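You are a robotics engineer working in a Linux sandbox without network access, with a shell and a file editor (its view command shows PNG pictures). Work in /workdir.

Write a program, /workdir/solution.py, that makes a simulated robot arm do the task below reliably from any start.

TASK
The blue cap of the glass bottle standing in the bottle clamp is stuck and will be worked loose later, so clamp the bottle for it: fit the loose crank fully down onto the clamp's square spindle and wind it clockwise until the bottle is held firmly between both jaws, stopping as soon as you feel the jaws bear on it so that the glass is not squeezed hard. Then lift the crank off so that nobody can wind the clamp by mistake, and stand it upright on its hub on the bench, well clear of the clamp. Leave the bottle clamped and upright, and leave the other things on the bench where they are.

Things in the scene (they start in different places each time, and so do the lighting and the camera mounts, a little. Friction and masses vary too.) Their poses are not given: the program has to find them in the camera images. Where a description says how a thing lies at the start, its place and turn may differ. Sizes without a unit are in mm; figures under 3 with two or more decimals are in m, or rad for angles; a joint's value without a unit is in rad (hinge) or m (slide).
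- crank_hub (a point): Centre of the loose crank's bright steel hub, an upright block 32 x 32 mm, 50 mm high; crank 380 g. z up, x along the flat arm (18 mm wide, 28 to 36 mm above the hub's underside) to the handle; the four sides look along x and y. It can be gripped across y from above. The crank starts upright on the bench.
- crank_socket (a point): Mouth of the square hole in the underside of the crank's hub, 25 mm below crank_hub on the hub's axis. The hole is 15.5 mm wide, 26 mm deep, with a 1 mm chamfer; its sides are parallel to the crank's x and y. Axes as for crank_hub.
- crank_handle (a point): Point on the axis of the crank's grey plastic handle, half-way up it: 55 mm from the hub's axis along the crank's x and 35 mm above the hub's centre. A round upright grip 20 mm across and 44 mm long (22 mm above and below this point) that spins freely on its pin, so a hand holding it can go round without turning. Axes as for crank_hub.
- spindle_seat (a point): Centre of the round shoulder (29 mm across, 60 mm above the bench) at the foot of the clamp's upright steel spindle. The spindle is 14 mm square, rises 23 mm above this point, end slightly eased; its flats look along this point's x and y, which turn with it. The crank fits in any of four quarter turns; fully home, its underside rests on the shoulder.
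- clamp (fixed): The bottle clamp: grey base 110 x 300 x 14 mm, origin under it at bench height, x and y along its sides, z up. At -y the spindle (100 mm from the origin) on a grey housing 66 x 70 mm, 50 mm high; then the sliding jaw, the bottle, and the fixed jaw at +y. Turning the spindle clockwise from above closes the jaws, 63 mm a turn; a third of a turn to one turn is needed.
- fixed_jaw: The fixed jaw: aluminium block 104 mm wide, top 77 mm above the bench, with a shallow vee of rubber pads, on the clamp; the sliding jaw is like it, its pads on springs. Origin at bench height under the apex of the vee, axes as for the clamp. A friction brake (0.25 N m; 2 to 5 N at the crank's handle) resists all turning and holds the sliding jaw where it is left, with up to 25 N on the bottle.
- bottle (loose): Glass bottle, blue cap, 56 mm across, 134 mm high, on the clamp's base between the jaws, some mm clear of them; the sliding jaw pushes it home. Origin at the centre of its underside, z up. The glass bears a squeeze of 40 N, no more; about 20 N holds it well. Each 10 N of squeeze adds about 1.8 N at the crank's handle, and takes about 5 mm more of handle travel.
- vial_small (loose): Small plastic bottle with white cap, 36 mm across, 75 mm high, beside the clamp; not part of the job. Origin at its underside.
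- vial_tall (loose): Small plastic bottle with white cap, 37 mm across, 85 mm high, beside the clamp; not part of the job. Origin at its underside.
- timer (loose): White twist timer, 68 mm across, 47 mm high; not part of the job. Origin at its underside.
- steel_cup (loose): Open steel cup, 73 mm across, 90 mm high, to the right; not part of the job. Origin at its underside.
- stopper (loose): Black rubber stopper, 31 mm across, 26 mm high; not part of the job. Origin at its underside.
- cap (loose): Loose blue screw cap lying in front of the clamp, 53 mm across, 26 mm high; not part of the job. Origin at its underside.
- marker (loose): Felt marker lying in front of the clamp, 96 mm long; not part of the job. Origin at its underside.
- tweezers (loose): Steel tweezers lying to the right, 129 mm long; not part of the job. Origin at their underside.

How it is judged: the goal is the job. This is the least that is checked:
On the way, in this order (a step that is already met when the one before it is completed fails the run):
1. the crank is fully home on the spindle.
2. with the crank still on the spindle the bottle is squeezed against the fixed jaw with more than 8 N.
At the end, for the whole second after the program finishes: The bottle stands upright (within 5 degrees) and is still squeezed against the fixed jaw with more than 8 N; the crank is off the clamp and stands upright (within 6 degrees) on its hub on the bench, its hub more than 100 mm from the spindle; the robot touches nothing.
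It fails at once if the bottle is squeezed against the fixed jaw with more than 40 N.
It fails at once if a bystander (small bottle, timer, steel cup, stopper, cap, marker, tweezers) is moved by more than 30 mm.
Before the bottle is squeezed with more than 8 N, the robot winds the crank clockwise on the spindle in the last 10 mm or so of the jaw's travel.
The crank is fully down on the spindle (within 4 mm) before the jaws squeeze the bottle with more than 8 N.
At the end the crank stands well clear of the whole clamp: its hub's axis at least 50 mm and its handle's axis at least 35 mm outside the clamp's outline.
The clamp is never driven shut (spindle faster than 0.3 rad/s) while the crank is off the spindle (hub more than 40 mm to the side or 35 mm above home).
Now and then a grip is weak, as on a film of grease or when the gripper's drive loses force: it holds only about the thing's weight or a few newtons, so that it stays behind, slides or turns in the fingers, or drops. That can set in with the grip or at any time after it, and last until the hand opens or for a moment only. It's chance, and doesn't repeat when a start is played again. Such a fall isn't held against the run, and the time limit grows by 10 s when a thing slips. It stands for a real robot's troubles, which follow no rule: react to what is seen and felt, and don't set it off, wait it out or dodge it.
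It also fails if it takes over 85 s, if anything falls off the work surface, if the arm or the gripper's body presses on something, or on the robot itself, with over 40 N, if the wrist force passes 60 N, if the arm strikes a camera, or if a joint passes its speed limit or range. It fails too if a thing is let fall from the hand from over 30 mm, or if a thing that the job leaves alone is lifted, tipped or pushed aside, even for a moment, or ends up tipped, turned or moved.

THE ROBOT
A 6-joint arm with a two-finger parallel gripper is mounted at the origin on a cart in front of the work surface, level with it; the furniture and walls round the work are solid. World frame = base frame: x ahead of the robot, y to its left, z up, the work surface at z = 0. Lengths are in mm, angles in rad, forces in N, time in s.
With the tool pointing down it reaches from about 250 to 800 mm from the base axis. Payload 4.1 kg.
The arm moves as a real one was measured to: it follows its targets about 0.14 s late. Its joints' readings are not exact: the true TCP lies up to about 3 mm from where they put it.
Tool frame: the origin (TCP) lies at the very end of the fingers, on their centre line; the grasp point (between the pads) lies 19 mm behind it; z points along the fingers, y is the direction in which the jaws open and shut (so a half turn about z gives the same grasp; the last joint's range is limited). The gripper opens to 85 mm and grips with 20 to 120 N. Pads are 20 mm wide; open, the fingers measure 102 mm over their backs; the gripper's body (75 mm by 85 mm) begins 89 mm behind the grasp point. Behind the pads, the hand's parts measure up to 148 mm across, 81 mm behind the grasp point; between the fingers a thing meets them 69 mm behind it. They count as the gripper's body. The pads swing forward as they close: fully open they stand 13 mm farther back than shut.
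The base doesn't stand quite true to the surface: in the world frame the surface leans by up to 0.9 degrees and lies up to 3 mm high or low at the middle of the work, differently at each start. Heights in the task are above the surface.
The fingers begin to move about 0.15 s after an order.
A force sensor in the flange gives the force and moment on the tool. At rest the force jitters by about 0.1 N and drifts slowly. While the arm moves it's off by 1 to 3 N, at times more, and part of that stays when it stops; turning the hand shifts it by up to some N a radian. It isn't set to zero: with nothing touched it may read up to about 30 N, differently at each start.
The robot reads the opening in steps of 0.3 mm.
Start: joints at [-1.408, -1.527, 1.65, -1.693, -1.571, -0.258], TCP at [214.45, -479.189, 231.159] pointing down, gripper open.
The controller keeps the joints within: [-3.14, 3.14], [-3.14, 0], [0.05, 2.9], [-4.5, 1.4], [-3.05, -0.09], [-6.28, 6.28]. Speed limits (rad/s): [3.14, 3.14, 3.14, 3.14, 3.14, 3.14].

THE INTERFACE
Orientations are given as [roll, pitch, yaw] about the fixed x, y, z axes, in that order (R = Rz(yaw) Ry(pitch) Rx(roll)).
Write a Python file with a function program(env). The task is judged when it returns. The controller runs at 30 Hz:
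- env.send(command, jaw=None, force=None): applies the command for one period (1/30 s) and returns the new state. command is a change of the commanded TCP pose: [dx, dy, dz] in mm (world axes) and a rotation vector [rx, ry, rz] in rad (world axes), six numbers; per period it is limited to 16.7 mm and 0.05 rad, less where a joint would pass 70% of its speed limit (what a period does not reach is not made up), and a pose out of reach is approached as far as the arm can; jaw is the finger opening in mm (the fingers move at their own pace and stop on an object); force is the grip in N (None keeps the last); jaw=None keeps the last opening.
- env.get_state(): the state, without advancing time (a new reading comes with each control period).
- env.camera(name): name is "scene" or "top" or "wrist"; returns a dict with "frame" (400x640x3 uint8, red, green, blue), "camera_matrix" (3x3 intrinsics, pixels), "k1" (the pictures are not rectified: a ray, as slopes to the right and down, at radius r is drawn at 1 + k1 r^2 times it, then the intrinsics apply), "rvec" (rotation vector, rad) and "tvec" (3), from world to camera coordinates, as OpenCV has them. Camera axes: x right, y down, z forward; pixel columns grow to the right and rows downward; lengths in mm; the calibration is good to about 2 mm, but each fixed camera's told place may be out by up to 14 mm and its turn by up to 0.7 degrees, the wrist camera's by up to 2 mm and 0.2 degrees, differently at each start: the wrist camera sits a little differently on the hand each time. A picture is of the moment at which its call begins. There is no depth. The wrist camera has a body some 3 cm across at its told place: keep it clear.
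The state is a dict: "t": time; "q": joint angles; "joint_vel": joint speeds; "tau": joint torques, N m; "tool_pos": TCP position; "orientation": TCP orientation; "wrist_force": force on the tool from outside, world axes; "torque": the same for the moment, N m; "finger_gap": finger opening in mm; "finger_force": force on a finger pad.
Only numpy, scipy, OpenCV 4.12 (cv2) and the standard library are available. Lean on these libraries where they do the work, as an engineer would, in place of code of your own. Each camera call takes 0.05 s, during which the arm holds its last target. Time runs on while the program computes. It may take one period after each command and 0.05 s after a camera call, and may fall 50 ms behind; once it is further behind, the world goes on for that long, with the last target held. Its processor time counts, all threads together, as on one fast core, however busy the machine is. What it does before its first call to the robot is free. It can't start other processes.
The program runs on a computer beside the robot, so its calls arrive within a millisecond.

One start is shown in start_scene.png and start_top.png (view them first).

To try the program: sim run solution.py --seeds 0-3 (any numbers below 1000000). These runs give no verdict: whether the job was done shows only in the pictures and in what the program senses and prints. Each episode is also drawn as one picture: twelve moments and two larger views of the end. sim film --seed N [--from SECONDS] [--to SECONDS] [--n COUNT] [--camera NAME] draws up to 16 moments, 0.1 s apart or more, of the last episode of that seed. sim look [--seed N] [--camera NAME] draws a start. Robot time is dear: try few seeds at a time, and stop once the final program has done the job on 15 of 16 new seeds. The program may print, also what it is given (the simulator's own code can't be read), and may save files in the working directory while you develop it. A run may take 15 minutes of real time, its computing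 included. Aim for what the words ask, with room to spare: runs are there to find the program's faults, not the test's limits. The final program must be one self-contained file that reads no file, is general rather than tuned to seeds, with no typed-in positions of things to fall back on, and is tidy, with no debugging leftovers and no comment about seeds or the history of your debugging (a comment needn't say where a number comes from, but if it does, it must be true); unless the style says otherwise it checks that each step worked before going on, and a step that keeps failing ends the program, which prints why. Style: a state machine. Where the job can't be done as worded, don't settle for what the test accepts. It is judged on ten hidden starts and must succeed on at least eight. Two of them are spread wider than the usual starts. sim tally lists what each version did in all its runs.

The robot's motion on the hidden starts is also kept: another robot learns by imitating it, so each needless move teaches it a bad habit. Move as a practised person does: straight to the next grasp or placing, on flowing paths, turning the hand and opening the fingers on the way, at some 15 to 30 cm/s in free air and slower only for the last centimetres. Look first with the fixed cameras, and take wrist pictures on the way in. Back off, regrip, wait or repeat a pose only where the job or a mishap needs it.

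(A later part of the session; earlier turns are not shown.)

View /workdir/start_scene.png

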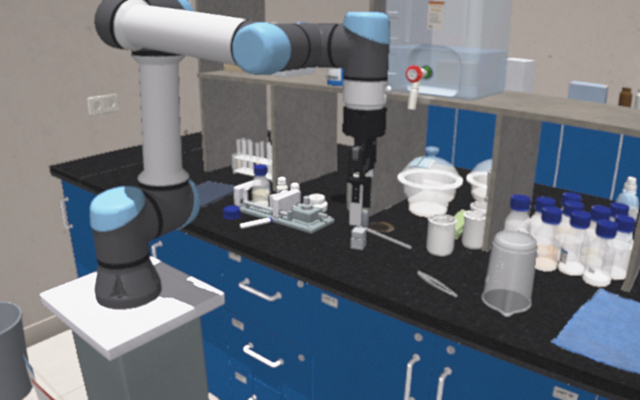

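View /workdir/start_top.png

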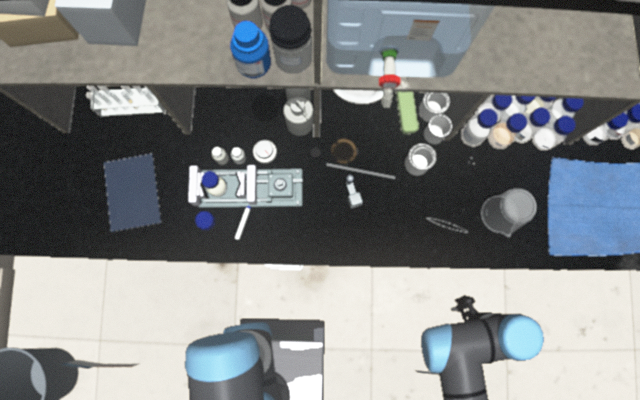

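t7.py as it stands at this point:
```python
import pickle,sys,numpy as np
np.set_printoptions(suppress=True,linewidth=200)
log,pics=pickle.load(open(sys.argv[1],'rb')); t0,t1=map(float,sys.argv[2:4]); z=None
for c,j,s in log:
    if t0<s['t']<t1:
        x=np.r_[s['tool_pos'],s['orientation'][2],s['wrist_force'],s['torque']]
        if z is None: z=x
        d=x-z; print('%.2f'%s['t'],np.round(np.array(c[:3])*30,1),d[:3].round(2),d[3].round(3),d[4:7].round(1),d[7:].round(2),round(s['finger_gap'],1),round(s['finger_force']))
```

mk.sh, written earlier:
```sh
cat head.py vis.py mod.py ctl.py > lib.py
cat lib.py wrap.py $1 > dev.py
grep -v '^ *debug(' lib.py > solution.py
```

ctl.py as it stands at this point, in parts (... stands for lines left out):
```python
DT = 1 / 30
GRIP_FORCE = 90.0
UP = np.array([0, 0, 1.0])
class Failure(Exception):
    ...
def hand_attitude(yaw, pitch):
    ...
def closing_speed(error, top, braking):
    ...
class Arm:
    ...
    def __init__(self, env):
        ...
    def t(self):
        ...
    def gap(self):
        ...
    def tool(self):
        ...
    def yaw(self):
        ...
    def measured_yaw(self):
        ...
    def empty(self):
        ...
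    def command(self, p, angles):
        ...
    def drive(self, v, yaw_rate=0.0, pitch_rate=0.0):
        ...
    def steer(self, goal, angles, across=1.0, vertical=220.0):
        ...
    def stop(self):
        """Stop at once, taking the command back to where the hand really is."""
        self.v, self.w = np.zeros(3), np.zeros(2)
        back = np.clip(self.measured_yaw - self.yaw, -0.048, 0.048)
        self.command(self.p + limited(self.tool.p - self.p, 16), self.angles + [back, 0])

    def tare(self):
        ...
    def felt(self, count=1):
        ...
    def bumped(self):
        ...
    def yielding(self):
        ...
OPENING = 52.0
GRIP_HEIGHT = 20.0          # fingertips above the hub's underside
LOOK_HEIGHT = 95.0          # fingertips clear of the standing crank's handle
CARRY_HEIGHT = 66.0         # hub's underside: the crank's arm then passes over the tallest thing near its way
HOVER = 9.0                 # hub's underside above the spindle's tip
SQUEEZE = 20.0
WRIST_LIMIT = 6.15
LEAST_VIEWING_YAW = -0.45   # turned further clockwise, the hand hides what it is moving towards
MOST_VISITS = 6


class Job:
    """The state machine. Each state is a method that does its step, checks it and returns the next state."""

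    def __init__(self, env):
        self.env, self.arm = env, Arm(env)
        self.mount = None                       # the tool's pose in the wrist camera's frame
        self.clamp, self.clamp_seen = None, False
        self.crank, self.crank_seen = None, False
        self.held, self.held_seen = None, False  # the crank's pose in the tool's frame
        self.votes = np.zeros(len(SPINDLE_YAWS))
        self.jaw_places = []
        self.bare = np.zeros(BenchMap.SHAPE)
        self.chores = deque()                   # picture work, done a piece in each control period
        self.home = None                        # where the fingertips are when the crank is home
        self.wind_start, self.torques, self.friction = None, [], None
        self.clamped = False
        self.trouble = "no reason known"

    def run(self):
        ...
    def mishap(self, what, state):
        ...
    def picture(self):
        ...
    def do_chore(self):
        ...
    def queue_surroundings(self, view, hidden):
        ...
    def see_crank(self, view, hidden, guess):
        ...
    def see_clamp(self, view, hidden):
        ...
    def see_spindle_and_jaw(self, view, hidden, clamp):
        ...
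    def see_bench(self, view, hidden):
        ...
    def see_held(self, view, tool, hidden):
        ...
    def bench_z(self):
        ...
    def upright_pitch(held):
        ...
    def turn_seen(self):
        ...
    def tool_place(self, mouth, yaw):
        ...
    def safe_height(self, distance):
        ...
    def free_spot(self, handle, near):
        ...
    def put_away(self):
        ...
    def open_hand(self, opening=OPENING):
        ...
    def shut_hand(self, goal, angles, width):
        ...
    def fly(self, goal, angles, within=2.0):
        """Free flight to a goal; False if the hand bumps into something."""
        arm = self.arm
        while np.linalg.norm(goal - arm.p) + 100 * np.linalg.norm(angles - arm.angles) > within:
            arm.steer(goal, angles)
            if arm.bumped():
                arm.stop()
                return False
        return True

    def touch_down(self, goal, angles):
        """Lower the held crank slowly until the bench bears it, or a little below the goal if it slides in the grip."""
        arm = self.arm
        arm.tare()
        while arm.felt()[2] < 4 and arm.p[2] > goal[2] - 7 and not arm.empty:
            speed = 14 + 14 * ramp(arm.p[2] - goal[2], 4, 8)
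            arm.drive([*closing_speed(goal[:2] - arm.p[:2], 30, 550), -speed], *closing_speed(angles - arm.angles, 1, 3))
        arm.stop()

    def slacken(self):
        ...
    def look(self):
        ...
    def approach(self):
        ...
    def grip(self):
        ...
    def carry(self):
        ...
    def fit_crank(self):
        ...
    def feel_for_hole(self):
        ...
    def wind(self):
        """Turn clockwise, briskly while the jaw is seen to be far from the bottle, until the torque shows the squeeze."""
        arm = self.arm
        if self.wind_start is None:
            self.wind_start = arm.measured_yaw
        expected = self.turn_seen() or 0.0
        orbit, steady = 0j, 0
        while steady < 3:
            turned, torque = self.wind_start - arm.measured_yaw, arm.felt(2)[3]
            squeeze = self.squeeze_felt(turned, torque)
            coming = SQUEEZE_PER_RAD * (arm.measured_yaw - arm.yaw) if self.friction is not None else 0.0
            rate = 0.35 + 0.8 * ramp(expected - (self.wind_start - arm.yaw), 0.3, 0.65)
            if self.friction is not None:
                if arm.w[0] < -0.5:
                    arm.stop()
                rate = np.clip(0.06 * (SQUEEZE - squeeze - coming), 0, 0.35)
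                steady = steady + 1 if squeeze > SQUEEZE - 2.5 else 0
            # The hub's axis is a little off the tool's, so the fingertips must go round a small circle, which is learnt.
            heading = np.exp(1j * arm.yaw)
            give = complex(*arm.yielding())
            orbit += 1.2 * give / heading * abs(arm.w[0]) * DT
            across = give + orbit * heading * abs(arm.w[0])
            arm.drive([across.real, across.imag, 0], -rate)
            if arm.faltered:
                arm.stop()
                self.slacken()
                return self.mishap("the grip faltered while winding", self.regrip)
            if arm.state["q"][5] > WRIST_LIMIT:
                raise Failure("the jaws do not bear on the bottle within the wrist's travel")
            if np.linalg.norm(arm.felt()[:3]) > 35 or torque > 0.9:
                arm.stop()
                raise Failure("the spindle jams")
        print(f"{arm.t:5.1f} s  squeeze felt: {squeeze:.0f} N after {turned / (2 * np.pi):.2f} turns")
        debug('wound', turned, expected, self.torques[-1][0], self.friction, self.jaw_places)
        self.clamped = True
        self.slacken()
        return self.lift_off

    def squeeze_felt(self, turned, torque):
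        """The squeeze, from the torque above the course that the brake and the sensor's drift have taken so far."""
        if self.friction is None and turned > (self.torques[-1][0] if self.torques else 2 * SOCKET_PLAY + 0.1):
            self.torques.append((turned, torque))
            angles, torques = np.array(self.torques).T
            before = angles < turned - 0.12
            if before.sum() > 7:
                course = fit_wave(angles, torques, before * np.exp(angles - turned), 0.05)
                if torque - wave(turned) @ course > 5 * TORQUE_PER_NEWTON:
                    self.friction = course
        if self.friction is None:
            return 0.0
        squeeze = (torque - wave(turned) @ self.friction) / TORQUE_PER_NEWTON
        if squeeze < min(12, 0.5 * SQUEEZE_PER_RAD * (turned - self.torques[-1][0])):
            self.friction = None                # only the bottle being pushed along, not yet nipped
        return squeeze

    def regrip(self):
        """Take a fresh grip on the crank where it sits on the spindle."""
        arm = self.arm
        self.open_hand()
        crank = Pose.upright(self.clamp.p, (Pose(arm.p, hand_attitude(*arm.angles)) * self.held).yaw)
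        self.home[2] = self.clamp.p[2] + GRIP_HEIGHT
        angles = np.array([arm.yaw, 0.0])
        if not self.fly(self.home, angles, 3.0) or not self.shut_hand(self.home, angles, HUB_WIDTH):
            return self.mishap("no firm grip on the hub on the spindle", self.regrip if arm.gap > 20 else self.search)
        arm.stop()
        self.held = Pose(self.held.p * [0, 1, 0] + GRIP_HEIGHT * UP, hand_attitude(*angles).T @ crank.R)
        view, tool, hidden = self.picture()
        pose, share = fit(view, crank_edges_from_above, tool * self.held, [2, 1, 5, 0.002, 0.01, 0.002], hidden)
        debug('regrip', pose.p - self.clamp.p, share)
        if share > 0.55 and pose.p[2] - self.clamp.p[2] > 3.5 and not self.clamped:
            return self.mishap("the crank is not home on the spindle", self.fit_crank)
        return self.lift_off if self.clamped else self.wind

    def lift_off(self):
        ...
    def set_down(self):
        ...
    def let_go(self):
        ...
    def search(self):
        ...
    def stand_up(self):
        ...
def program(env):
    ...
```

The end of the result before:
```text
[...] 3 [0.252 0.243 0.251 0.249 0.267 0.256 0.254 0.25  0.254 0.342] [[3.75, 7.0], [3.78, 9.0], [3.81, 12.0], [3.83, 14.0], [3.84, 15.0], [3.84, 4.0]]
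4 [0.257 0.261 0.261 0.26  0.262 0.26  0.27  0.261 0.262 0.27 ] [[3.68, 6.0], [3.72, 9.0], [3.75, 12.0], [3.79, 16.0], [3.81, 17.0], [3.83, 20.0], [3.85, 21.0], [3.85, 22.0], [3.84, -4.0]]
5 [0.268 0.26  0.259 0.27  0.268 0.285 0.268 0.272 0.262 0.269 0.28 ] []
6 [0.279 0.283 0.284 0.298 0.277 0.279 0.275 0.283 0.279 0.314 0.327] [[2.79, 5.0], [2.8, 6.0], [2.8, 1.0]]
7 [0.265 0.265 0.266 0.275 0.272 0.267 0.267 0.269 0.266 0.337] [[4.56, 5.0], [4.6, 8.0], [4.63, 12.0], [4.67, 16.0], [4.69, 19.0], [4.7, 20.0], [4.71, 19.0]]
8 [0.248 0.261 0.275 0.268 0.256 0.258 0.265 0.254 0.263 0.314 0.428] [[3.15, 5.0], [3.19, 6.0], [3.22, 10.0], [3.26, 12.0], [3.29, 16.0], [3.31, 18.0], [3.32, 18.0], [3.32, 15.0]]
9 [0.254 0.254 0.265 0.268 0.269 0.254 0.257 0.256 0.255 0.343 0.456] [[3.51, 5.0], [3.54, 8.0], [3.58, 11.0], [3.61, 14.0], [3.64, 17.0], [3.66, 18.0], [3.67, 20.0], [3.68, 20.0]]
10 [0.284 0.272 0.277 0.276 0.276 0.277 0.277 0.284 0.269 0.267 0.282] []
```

```bash
cd /workdir; python3 - <<'E'
s=open('ctl.py').read()
a=s.index('    def squeeze_felt'); b=s.index('    def regrip')
s=s[:a]+s[b:]
s=s.replace('''class Job:''','''class SqueezeGauge:
    """Reads the squeeze from the spindle's torque: what it has above the course of brake friction and sensor drift."""

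    def __init__(self, start_yaw):
        self.start_yaw = start_yaw
        self.furthest = 2 * SOCKET_PLAY + 0.1
        self.history = []
        self.course, self.nipped_at = None, None

    def read(self, yaw, torque):
        turned = self.start_yaw - yaw
        advancing, self.furthest = turned > self.furthest, max(turned, self.furthest)
        if self.nipped_at is None:
            if advancing:
                self.history.append((turned, torque))
            before = np.array([past for past in self.history if past[0] < turned - 0.12])
            if len(before) < 8:
                return 0.0
            self.course = fit_wave(*before.T, np.exp(before[:, 0] - turned), 0.05)
        squeeze = (torque - wave(turned) @ self.course) / TORQUE_PER_NEWTON
        if self.nipped_at is None:
            self.nipped_at = turned if squeeze > 5 else None
        elif advancing and -5 < squeeze < min(12, 0.5 * SQUEEZE_PER_RAD * (turned - self.nipped_at)):
            self.nipped_at = None               # too soft for the jaws' springs: the bottle is only being pushed along
        return squeeze


class Job:''')
s=s.replace("self.wind_start, self.torques, self.friction = None, [], None","self.gauge = None")
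s=s.replace('''        if self.wind_start is None:
            self.wind_start = arm.measured_yaw
''','''        gauge = self.gauge = self.gauge or SqueezeGauge(arm.measured_yaw)
''').replace('''            turned, torque = self.wind_start - arm.measured_yaw, arm.felt(2)[3]
            squeeze = self.squeeze_felt(turned, torque)
            coming = SQUEEZE_PER_RAD * (arm.measured_yaw - arm.yaw) if self.friction is not None else 0.0
            rate = 0.35 + 0.8 * ramp(expected - (self.wind_start - arm.yaw), 0.3, 0.65)
            if self.friction is not None:
                if arm.w[0] < -0.5:
                    arm.stop()
''','''            torque = arm.felt(2)[3]
            squeeze = gauge.read(arm.measured_yaw, torque)
            rate = 0.35 + 0.8 * ramp(expected - (gauge.start_yaw - arm.yaw), 0.3, 0.65)
            if gauge.nipped_at is not None:
                if arm.w[0] < -0.5:
                    arm.stop()
                    arm.stop()
                coming = SQUEEZE_PER_RAD * (arm.measured_yaw - arm.yaw)
''').replace("{turned / (2 * np.pi):.2f}","{gauge.furthest / (2 * np.pi):.2f}").replace("debug('wound', turned, expected, self.torques[-1][0], self.friction, self.jaw_places)","debug('wound', gauge.furthest, expected, gauge.nipped_at, gauge.course, self.jaw_places)")
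s=s.replace('''                    arm.stop()
                    arm.stop()
''','''                    arm.stop()
''')
s=s.replace('''        back = np.clip(self.measured_yaw - self.yaw, -0.048, 0.048)
        self.command(self.p + limited(self.tool.p - self.p, 16), self.angles + [back, 0])
''','''        p, yaw = self.tool.p, self.measured_yaw
        while True:
            self.command(self.p + limited(p - self.p, 16), self.angles + [np.clip(yaw - self.yaw, -0.048, 0.048), 0])
            if np.allclose(self.p, p) and np.isclose(self.yaw, yaw):
                return
''')
open('ctl.py','w').write(s)
E
sh mk.sh; (sim run dev.py --seeds 5-6; sim run dev.py --seeds 10-14) | tee o.txt | grep -v '# *\(crank\|spindle\|clamp\|held\)'
```

```text
seed 5: ran (16.97 s)
  peaks (forces smoothed over 0.04 s; joint_speed as a share of its limit): {'wrist_N': 13.41, 'joint_speed': 0.36}
  printed:
      0.0 s  look
      0.0 s  approach
      2.8 s  grip
      3.1 s  carry
      4.7 s  fit_crank
          # contact 6.167 1.057 [-2.13, 0.49, 13.354, -0.003]
      6.2 s  wind
     12.0 s  squeeze felt: 20 N after 0.83 turns
          # wound 5.218 5.132 5.068 [0.258, -0.022, -0.007] [np.float64(74.5), np.float64(75.0)]
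     12.3 s  lift_off
     12.8 s  set_down
          # spot [585.0, -159.0, 0.312]
          # down [-0.238, 0.119, -0.535]
     14.7 s  let_go
    done: the bottle is clamped and the crank stands clear of the clamp
    log d/run12_2491.pkl
seed 6: ran (16.62 s, 0.1 s of it while the program computed)
  peaks (forces smoothed over 0.04 s; joint_speed as a share of its limit): {'wrist_N': 11.06, 'joint_speed': 0.44}
  printed:
      0.0 s  look
      0.0 s  approach
      2.9 s  grip
      3.2 s  carry
      6.2 s  fit_crank
          # contact 7.683 0.687 [-1.532, 0.44, 13.742, 0.012]
      7.7 s  wind
     11.8 s  squeeze felt: 20 N after 0.47 turns
          # wound 2.938 2.763 2.802 [0.246, -0.003, 0.024] [np.float64(98.5)]
     12.1 s  lift_off
     12.5 s  set_down
          # spot [576.0, -102.0, 4.667]
          # down [-0.154, 0.028, 0.545]
     14.3 s  let_go
    done: the bottle is clamped and the crank stands clear of the clamp
    log d/run11_1842.pkl
seed 5 drawn, picture: /workdir/pics/film_19_5.png
seed 6 drawn, picture: /workdir/pics/film_19_6.png
2 run
seed 10: ran (16.22 s)
  peaks (forces smoothed over 0.04 s; joint_speed as a share of its limit): {'wrist_N': 10.64, 'joint_speed': 0.36}
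  printed:
      0.0 s  look
      0.0 s  approach
      2.5 s  grip
      2.9 s  carry
      4.6 s  fit_crank
          # contact 6.117 0.177 [-1.229, 1.152, 12.198, -0.0]
      6.1 s  wind
     11.3 s  squeeze felt: 19 N after 0.71 turns
          # wound 4.479 4.408 4.355 [0.277, -0.025, 0.003] [np.float64(82.5), np.float64(82.0), np.float64(82.0)]
     11.6 s  lift_off
     12.1 s  set_down
          # spot [507.0, -282.0, 1.103]
          # down [-0.19, 0.149, -0.047]
     13.9 s  let_go
    done: the bottle is clamped and the crank stands clear of the clamp
    log d/run13_12073.pkl
seed 11: ran (33.77 s, 4.81 s of it while the program computed)
  peaks (forces smoothed over 0.04 s; joint_speed as a share of its limit): {'wrist_N': 15.68, 'joint_speed': 0.32}
  printed:
      0.0 s  look
      0.0 s  approach
      2.7 s  grip
      3.1 s  carry
      3.3 s  the crank has slipped in the fingers
      3.3 s  set_down
          # spot [516.0, -204.0, 0.0]
      3.5 s  the crank slipped out of the fingers
      3.5 s  search
          # search 0.95 [444.091, -170.94, -4.063] [-0.001, -0.024, 1.0] 0.875
          # search 0.894 [439.015, -179.26, 5.666] [-0.393, -0.065, 0.917] 0.678
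          # search 0.858 [432.494, -186.408, 16.698] [0.999, -0.005, -0.046] 0.663
          # search 0.762 [470.263, -193.869, 18.864] [0.076, -0.993, 0.09] 0.26
          # search 0.754 [415.453, -152.154, 18.155] [0.12, 0.992, -0.042] 0.316
          # search 0.713 [630.977, -442.556, 15.323] [0.095, -0.995, -0.008] 0.242
          # search 0.69 [629.923, -435.038, 15.952] [1.0, -0.001, -0.025] 0.196
          # search 0.678 [654.232, -419.718, 11.679] [-0.481, 0.037, 0.876] 0.305
          # search 0.666 [661.919, -434.83, 2.818] [-0.02, -0.027, 0.999] 0.384
          # search 0.682 [664.867, -439.779, -2.004] [0.078, -0.001, 0.997] 0.404
          # search 0.656 [634.882, -459.059, 14.885] [1.0, -0.018, -0.012] 0.164
          # search 0.682 [643.447, -88.158, 15.814] [0.001, 1.0, -0.013] 0.253
      4.3 s  approach
     10.2 s  grip
     10.6 s  carry
     12.4 s  the spindle is not seen
     12.4 s  set_down
          # spot [537.0, -183.0, -2.736]
          # down [-0.251, 0.153, 0.462]
     14.3 s  let_go
     14.6 s  approach
     14.6 s  grip
     15.1 s  carry
     16.8 s  the spindle is not seen
     16.8 s  set_down
          # spot [537.0, -183.0, -3.355]
          # down [-0.243, 0.145, 0.949]
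     18.6 s  let_go
     18.9 s  approach
     19.1 s  grip
     19.5 s  carry
     21.2 s  the spindle is not seen
     21.2 s  set_down
          # spot [510.0, -177.0, -3.32]
          # down [-0.117, 0.042, 0.666]
     23.1 s  let_go
     23.4 s  approach
     23.6 s  grip
     24.0 s  carry
     25.7 s  the spindle is not seen
     25.7 s  set_down
          # spot [519.0, -180.0, -3.27]
          # down [-0.214, 0.107, 0.545]
     27.6 s  let_go
     27.9 s  approach
     28.1 s  grip
     28.5 s  carry
     30.2 s  the spindle is not seen
     30.2 s  set_down
          # spot [516.0, -180.0, -3.378]
          # down [-0.096, 0.036, 0.722]
     32.1 s  let_go
    giving up: 'approach' keeps failing: the spindle is not seen
    log d/run17_7230.pkl
seed 12: ran (16.64 s, 0.06 s of it while the program computed)
  peaks (forces smoothed over 0.04 s; joint_speed as a share of its limit): {'wrist_N': 11.89, 'joint_speed': 0.36}
  printed:
      0.0 s  look
      0.0 s  approach
      2.8 s  grip
      3.1 s  carry
      5.3 s  fit_crank
          # contact 6.875 0.096 [-5.483, 1.802, 16.213, 0.012]
      6.9 s  wind
     11.8 s  squeeze felt: 19 N after 0.69 turns
          # wound 4.337 4.359 4.192 [0.259, -0.016, -0.006] [np.float64(82.5)]
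     12.1 s  lift_off
     12.6 s  set_down
          # spot [498.0, -123.0, 1.114]
          # down [-0.209, 0.109, 1.25]
     14.3 s  let_go
    done: the bottle is clamped and the crank stands clear of the clamp
    log d/run14_4100.pkl
seed 13: ran (18.01 s, 0.06 s of it while the program computed)
  peaks (forces smoothed over 0.04 s; joint_speed as a share of its limit): {'wrist_N': 12.87, 'joint_speed': 0.44}
  printed:
      0.0 s  look
      0.0 s  approach
      3.3 s  grip
      3.6 s  carry
      5.6 s  fit_crank
          # contact 7.142 -0.109 [-1.813, 0.179, 15.007, 0.011]
      7.1 s  wind
     13.1 s  squeeze felt: 20 N after 0.83 turns
          # wound 5.197 5.057 5.039 [0.258, -0.004, 0.005] [np.float64(75.5)]
     13.4 s  lift_off
     13.8 s  set_down
          # spot [552.0, -135.0, 2.78]
          # down [-0.097, 0.035, -0.477]
     15.7 s  let_go
    done: the bottle is clamped and the crank stands clear of the clamp
    log d/run15_7737.pkl
seed 14: ran (22.79 s, 0.06 s of it while the program computed)
  peaks (forces smoothed over 0.04 s; joint_speed as a share of its limit): {'wrist_N': 12.89, 'joint_speed': 0.3}
  printed:
      0.0 s  look
      0.0 s  approach
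      3.0 s  grip
      3.4 s  carry
      5.0 s  fit_crank
          # contact 6.558 -0.12 [-5.826, 1.1, 17.268, 0.013]
      6.6 s  wind
     17.8 s  squeeze felt: 19 N after 0.61 turns
          # wound 3.832 0.0 3.693 [0.266, -0.013, -0.002] []
     18.1 s  lift_off
     18.5 s  set_down
          # spot [474.0, -156.0, 0.296]
          # down [-0.127, 0.062, 0.125]
     20.5 s  let_go
    done: the bottle is clamped and the crank stands clear of the clamp
    log d/run16_3307.pkl
seed 10 drawn, picture: /workdir/pics/film_24_10.png
seed 11 drawn, picture: /workdir/pics/film_24_11.png
seed 12 drawn, picture: /workdir/pics/film_24_12.png
seed 13 drawn, picture: /workdir/pics/film_24_13.png
seed 14 drawn, picture: /workdir/pics/film_24_14.png
5 run
```

```bash
cd /workdir; sed -n '/^seed 11: ran/,/^seed 12/p' o.txt | grep -v '# search' | head -60;  sed -n '/^seed 14: ran/,/wind$/p' o.txt; python3 t7.py d/run17_7230.pkl 2.9 3.8; python3 - <<'E'
import pickle,cv2,numpy as np
ims=[]
log,pics=pickle.load(open('d/run17_7230.pkl','rb')); ims+=[p for p in pics if 2<p[1]['t']<12.5][:9]
print([round(p[1]['t'],2) for p in pics])
log,pics=pickle.load(open('d/run16_3307.pkl','rb')); ims+=[p for p in pics if p[1]['t']<6][-3:]
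ims=[cv2.putText(p[2]['frame'].copy(),'%.2f'%p[1]['t'],(5,20),0,.7,(255,255,0)) for p in ims]
ims+=[ims[0]*0]*(-len(ims)%3)
cv2.imwrite('b.png',np.vstack([np.hstack(ims[i:i+3]) for i in range(0,len(ims),3)])[...,::-1])
E
```

View /workdir/b.png

```text
seed 11: ran (33.77 s, 4.81 s of it while the program computed)
  peaks (forces smoothed over 0.04 s; joint_speed as a share of its limit): {'wrist_N': 15.68, 'joint_speed': 0.32}
  printed:
      0.0 s  look
      0.0 s  approach
          # crank 1.142 [443.924, -165.16, -1.106] 0.886 0.581
          # clamp 1.225 [551.46, -12.554, 65.665] -0.181 0.479
          # crank 1.558 [444.683, -164.721, 2.537] 0.941 0.639
          # crank 1.808 [446.54, -163.835, -1.544] 0.907 0.856
      2.7 s  grip
      3.1 s  carry
          # held 3.325 [-6.116, 1.144, 33.487] -0.095 0.985 False
      3.3 s  the crank has slipped in the fingers
      3.3 s  set_down
          # spot [516.0, -204.0, 0.0]
      3.5 s  the crank slipped out of the fingers
      3.5 s  search
          # crank 4.275 [443.438, -170.648, -5.141] 0.91 1.0
      4.3 s  approach
          # crank 9.092 [443.844, -170.635, -6.162] 0.914 1.0
     10.2 s  grip
     10.6 s  carry
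          # held 10.842 [-0.448, 0.609, 18.713] 0.0 0.905 False
          # held 11.058 [-0.618, 0.679, 18.628] 0.0 0.92 False
          # held 11.408 [-0.556, 0.585, 18.616] 0.0 0.765 True
          # clamp 11.492 [558.429, -9.351, 58.428] -0.236 0.669
          #    spindle 7.337 0.402 None
          # held 11.925 [-0.1, 0.854, 18.575] 0.0 0.794 True
          # clamp 12.008 [558.225, -8.325, 57.264] -0.237 0.926
          #    spindle 0.0 0.0 78.0
     12.4 s  the spindle is not seen
     12.4 s  set_down
          # spot [537.0, -183.0, -2.736]
          # held 13.075 [-0.626, 1.087, 18.687] 0.0 0.826 True
          # down [-0.251, 0.153, 0.462]
     14.3 s  let_go
          # crank 14.558 [536.653, -183.215, -2.184] 0.919 0.918
     14.6 s  approach
          # crank 14.642 [536.598, -183.187, -2.402] 0.911 0.94
     14.6 s  grip
     15.1 s  carry
          # held 15.325 [-0.222, 0.902, 20.667] 0.0 0.935 False
          # held 15.442 [-0.342, 0.909, 20.736] 0.0 0.971 False
          # held 15.825 [-0.257, 0.901, 20.975] 0.0 0.814 True
          # clamp 15.908 [557.976, -9.276, 57.768] -0.237 0.641
          # held 16.308 [-0.366, 0.785, 21.116] 0.0 0.749 True
          # clamp 16.392 [557.559, -8.213, 56.645] -0.237 0.889
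          #    spindle 0.0 0.0 78.5
     16.8 s  the spindle is not seen
     16.8 s  set_down
          # spot [537.0, -183.0, -3.355]
          # held 17.425 [-0.465, 0.981, 21.223] 0.0 0.828 True
          # down [-0.243, 0.145, 0.949]
     18.6 s  let_go
          # crank 18.908 [536.203, -182.918, -2.592] 0.929 1.0
     18.9 s  approach
          # crank 18.992 [536.285, -182.918, -2.498] 0.928 1.0
     19.1 s  grip
     19.5 s  carry
          # held 19.775 [0.092, 0.866, 21.147] 0.0 0.92 False
seed 14: ran (22.79 s, 0.06 s of it while the program computed)
  peaks (forces smoothed over 0.04 s; joint_speed as a share of its limit): {'wrist_N': 12.89, 'joint_speed': 0.3}
  printed:
      0.0 s  look
      0.0 s  approach
          # crank 1.492 [593.902, -158.855, -0.411] -2.17 1.0
          # crank 1.908 [593.542, -158.948, 0.29] -2.162 0.99
          # crank 2.192 [593.032, -159.141, 0.218] -2.163 0.948
      3.0 s  grip
      3.4 s  carry
          # held 3.675 [-0.859, 0.527, 20.523] 0.0 0.961 False
          # clamp 3.758 [568.819, -4.451, 60.682] 0.18 0.906
          #    spindle 0.0 0.0 None
          # held 4.058 [-0.878, 0.576, 20.771] 0.0 0.806 True
          # clamp 4.142 [568.791, -4.368, 60.659] 0.179 0.964
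          #    spindle -37.529 1.416 None
          # held 4.508 [-0.497, 0.656, 20.639] 0.0 0.615 True
          # clamp 4.592 [568.244, -4.271, 60.296] 0.178 0.972
          #    spindle 0.0 0.0 None
      5.0 s  fit_crank
          # contact 6.558 -0.12 [-5.826, 1.1, 17.268, 0.013]
      6.6 s  wind
2.92 [0.1 0.  0. ] [0. 0. 0.] 0.0 [0. 0. 0.] [0. 0. 0.] 41.0 0
2.96 [0.1 0.  0. ] [ 0.02 -0.   -0.09] 0.0 [-0.2 -0.1 -0.1] [ 0.01  0.   -0.01] 36.1 0
2.99 [0. 0. 0.] [ 0.    0.01 -0.15] 0.0 [ 0.1  0.4 16.9] [-0.16 -0.27 -0.03] 31.2 14
3.02 [0. 0. 0.] [ 0.43 -0.3   0.35] 0.0 [-4.6  2.9 22.1] [0.99 1.46 0.  ] 27.6 90
3.06 [0. 0. 0.] [ 0.56 -0.38  0.46] 0.0 [-2.   1.5 10.5] [0.24 0.48 0.  ] 27.6 90
3.09 [ 0.   0.  33.3] [ 0.57 -0.38  0.47] 0.0 [-2.1  1.1 11.1] [0.29 0.51 0.  ] 27.6 90
3.12 [ 0.   0.  66.7] [ 0.5  -0.34  0.51] 0.0 [ 0.3 -0.3  3.8] [-0.18 -0.24 -0.  ] 27.6 89
3.16 [  0.   0. 100.] [ 0.3  -0.18  0.69] 0.0 [ 0.2 -0.2 -4. ] [-0.07 -0.15  0.  ] 27.6 89
3.19 [  0.    0.  133.3] [-0.1   0.1   1.32] 0.0 [-0.8  0.2 -5.5] [ 0.02  0.06 -0.  ] 27.6 89
3.23 [  0.    0.  166.7] [-0.32  0.25  2.89] 0.0 [ 0.  -0.6 -6.8] [-0.05 -0.06  0.  ] 28.1 79
3.26 [  0.   0. 200.] [-0.36  0.28  5.51] 0.0 [ 0.5 -0.2 -4.4] [ 0.   -0.02 -0.01] 31.0 19
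3.29 [ 15.8  25.4 214.7] [-0.3   0.24  9.22] 0.0 [-1.9  0.7 -2.3] [0.4  0.51 0.01] 31.0 16
3.33 [ 33.4  53.6 217.6] [-0.2   0.27 13.91] -0.0 [-0.2 -0.  -3.3] [ 0.04  0.13 -0.02] 31.2 12
3.41 [ 28.   20.7 217.2] [ 1.01  1.19 27.53] -0.0 [-0.7  0.9  0.1] [0.07 0.11 0.  ] 31.2 7
3.44 [ 23.2  -7.9 200.8] [ 1.5   1.68 31.89] 0.0 [ 0.8 -0.  -0.9] [ 0.02  0.01 -0.01] 26.3 0
3.48 [ 31.  -18.6 178.1] [ 1.86  2.2  36.41] 0.0 [ 0.   1.1 -0.4] [ 0.08  0.   -0.01] 18.1 0
3.51 [ 57.8 -34.7 166.3] [ 2.45  2.6  41.49] 0.0 [-1.  -0.6  0.6] [ 0.1   0.01 -0.  ] 10.1 0
3.54 [ 81.7 -49.  148. ] [ 3.33  2.61 46.93] 0.001 [-0.4 -0.1 -0. ] [ 0.08  0.05 -0.  ] 2.3 0
3.58 [ 58.4 -35.1 167.4] [ 4.57  2.18 52.45] 0.001 [-1.4 -0.5 -0.3] [ 0.03  0.1  -0.01] 0.3 0
3.61 [ 31.6 -19.8 179.9] [ 6.13  1.35 57.91] 0.0 [-0.7 -0.9 -0.3] [-0.05  0.08 -0.01] 0.0 0
3.64 [  4.5  -4.2 191.6] [ 7.77  0.34 63.39] 0.0 [-0.5  0.6 -0.3] [-0.12  0.08 -0.02] 0.0 0
3.67 [-22.5  11.5 203.1] [ 9.19 -0.64 69.01] -0.0 [-1.4  0.3 -0.7] [-0.18  0.04 -0.01] 0.0 0
3.71 [-49.   27.2 216. ] [10.18 -1.38 74.88] -0.0 [-0.9 -0.6 -1. ] [-0.21  0.04 -0.01] 1.3 0
3.74 [-45.8  25.7 220. ] [10.58 -1.73 81.04] -0.001 [-0.9 -0.6 -0.9] [-0.21  0.01 -0.01] 5.9 0
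3.77 [-35.1  19.7 220. ] [10.4  -1.68 87.53] -0.001 [ 0.5 -0.4 -1.6] [-0.16  0.02 -0.02] 10.8 0
[0.0, 0.12, 1.14, 1.56, 1.81, 3.33, 4.28, 9.09, 10.84, 11.06, 11.41, 11.93, 13.07, 14.56, 14.64, 15.32, 15.44, 15.82, 16.31, 17.43, 18.91, 18.99, 19.77, 19.89, 20.27, 20.76, 21.88, 23.39, 23.48, 24.26, 24.38, 24.76, 25.24, 26.36, 27.88, 27.96, 28.77, 28.89, 29.27, 29.76, 30.88, 32.39]
```

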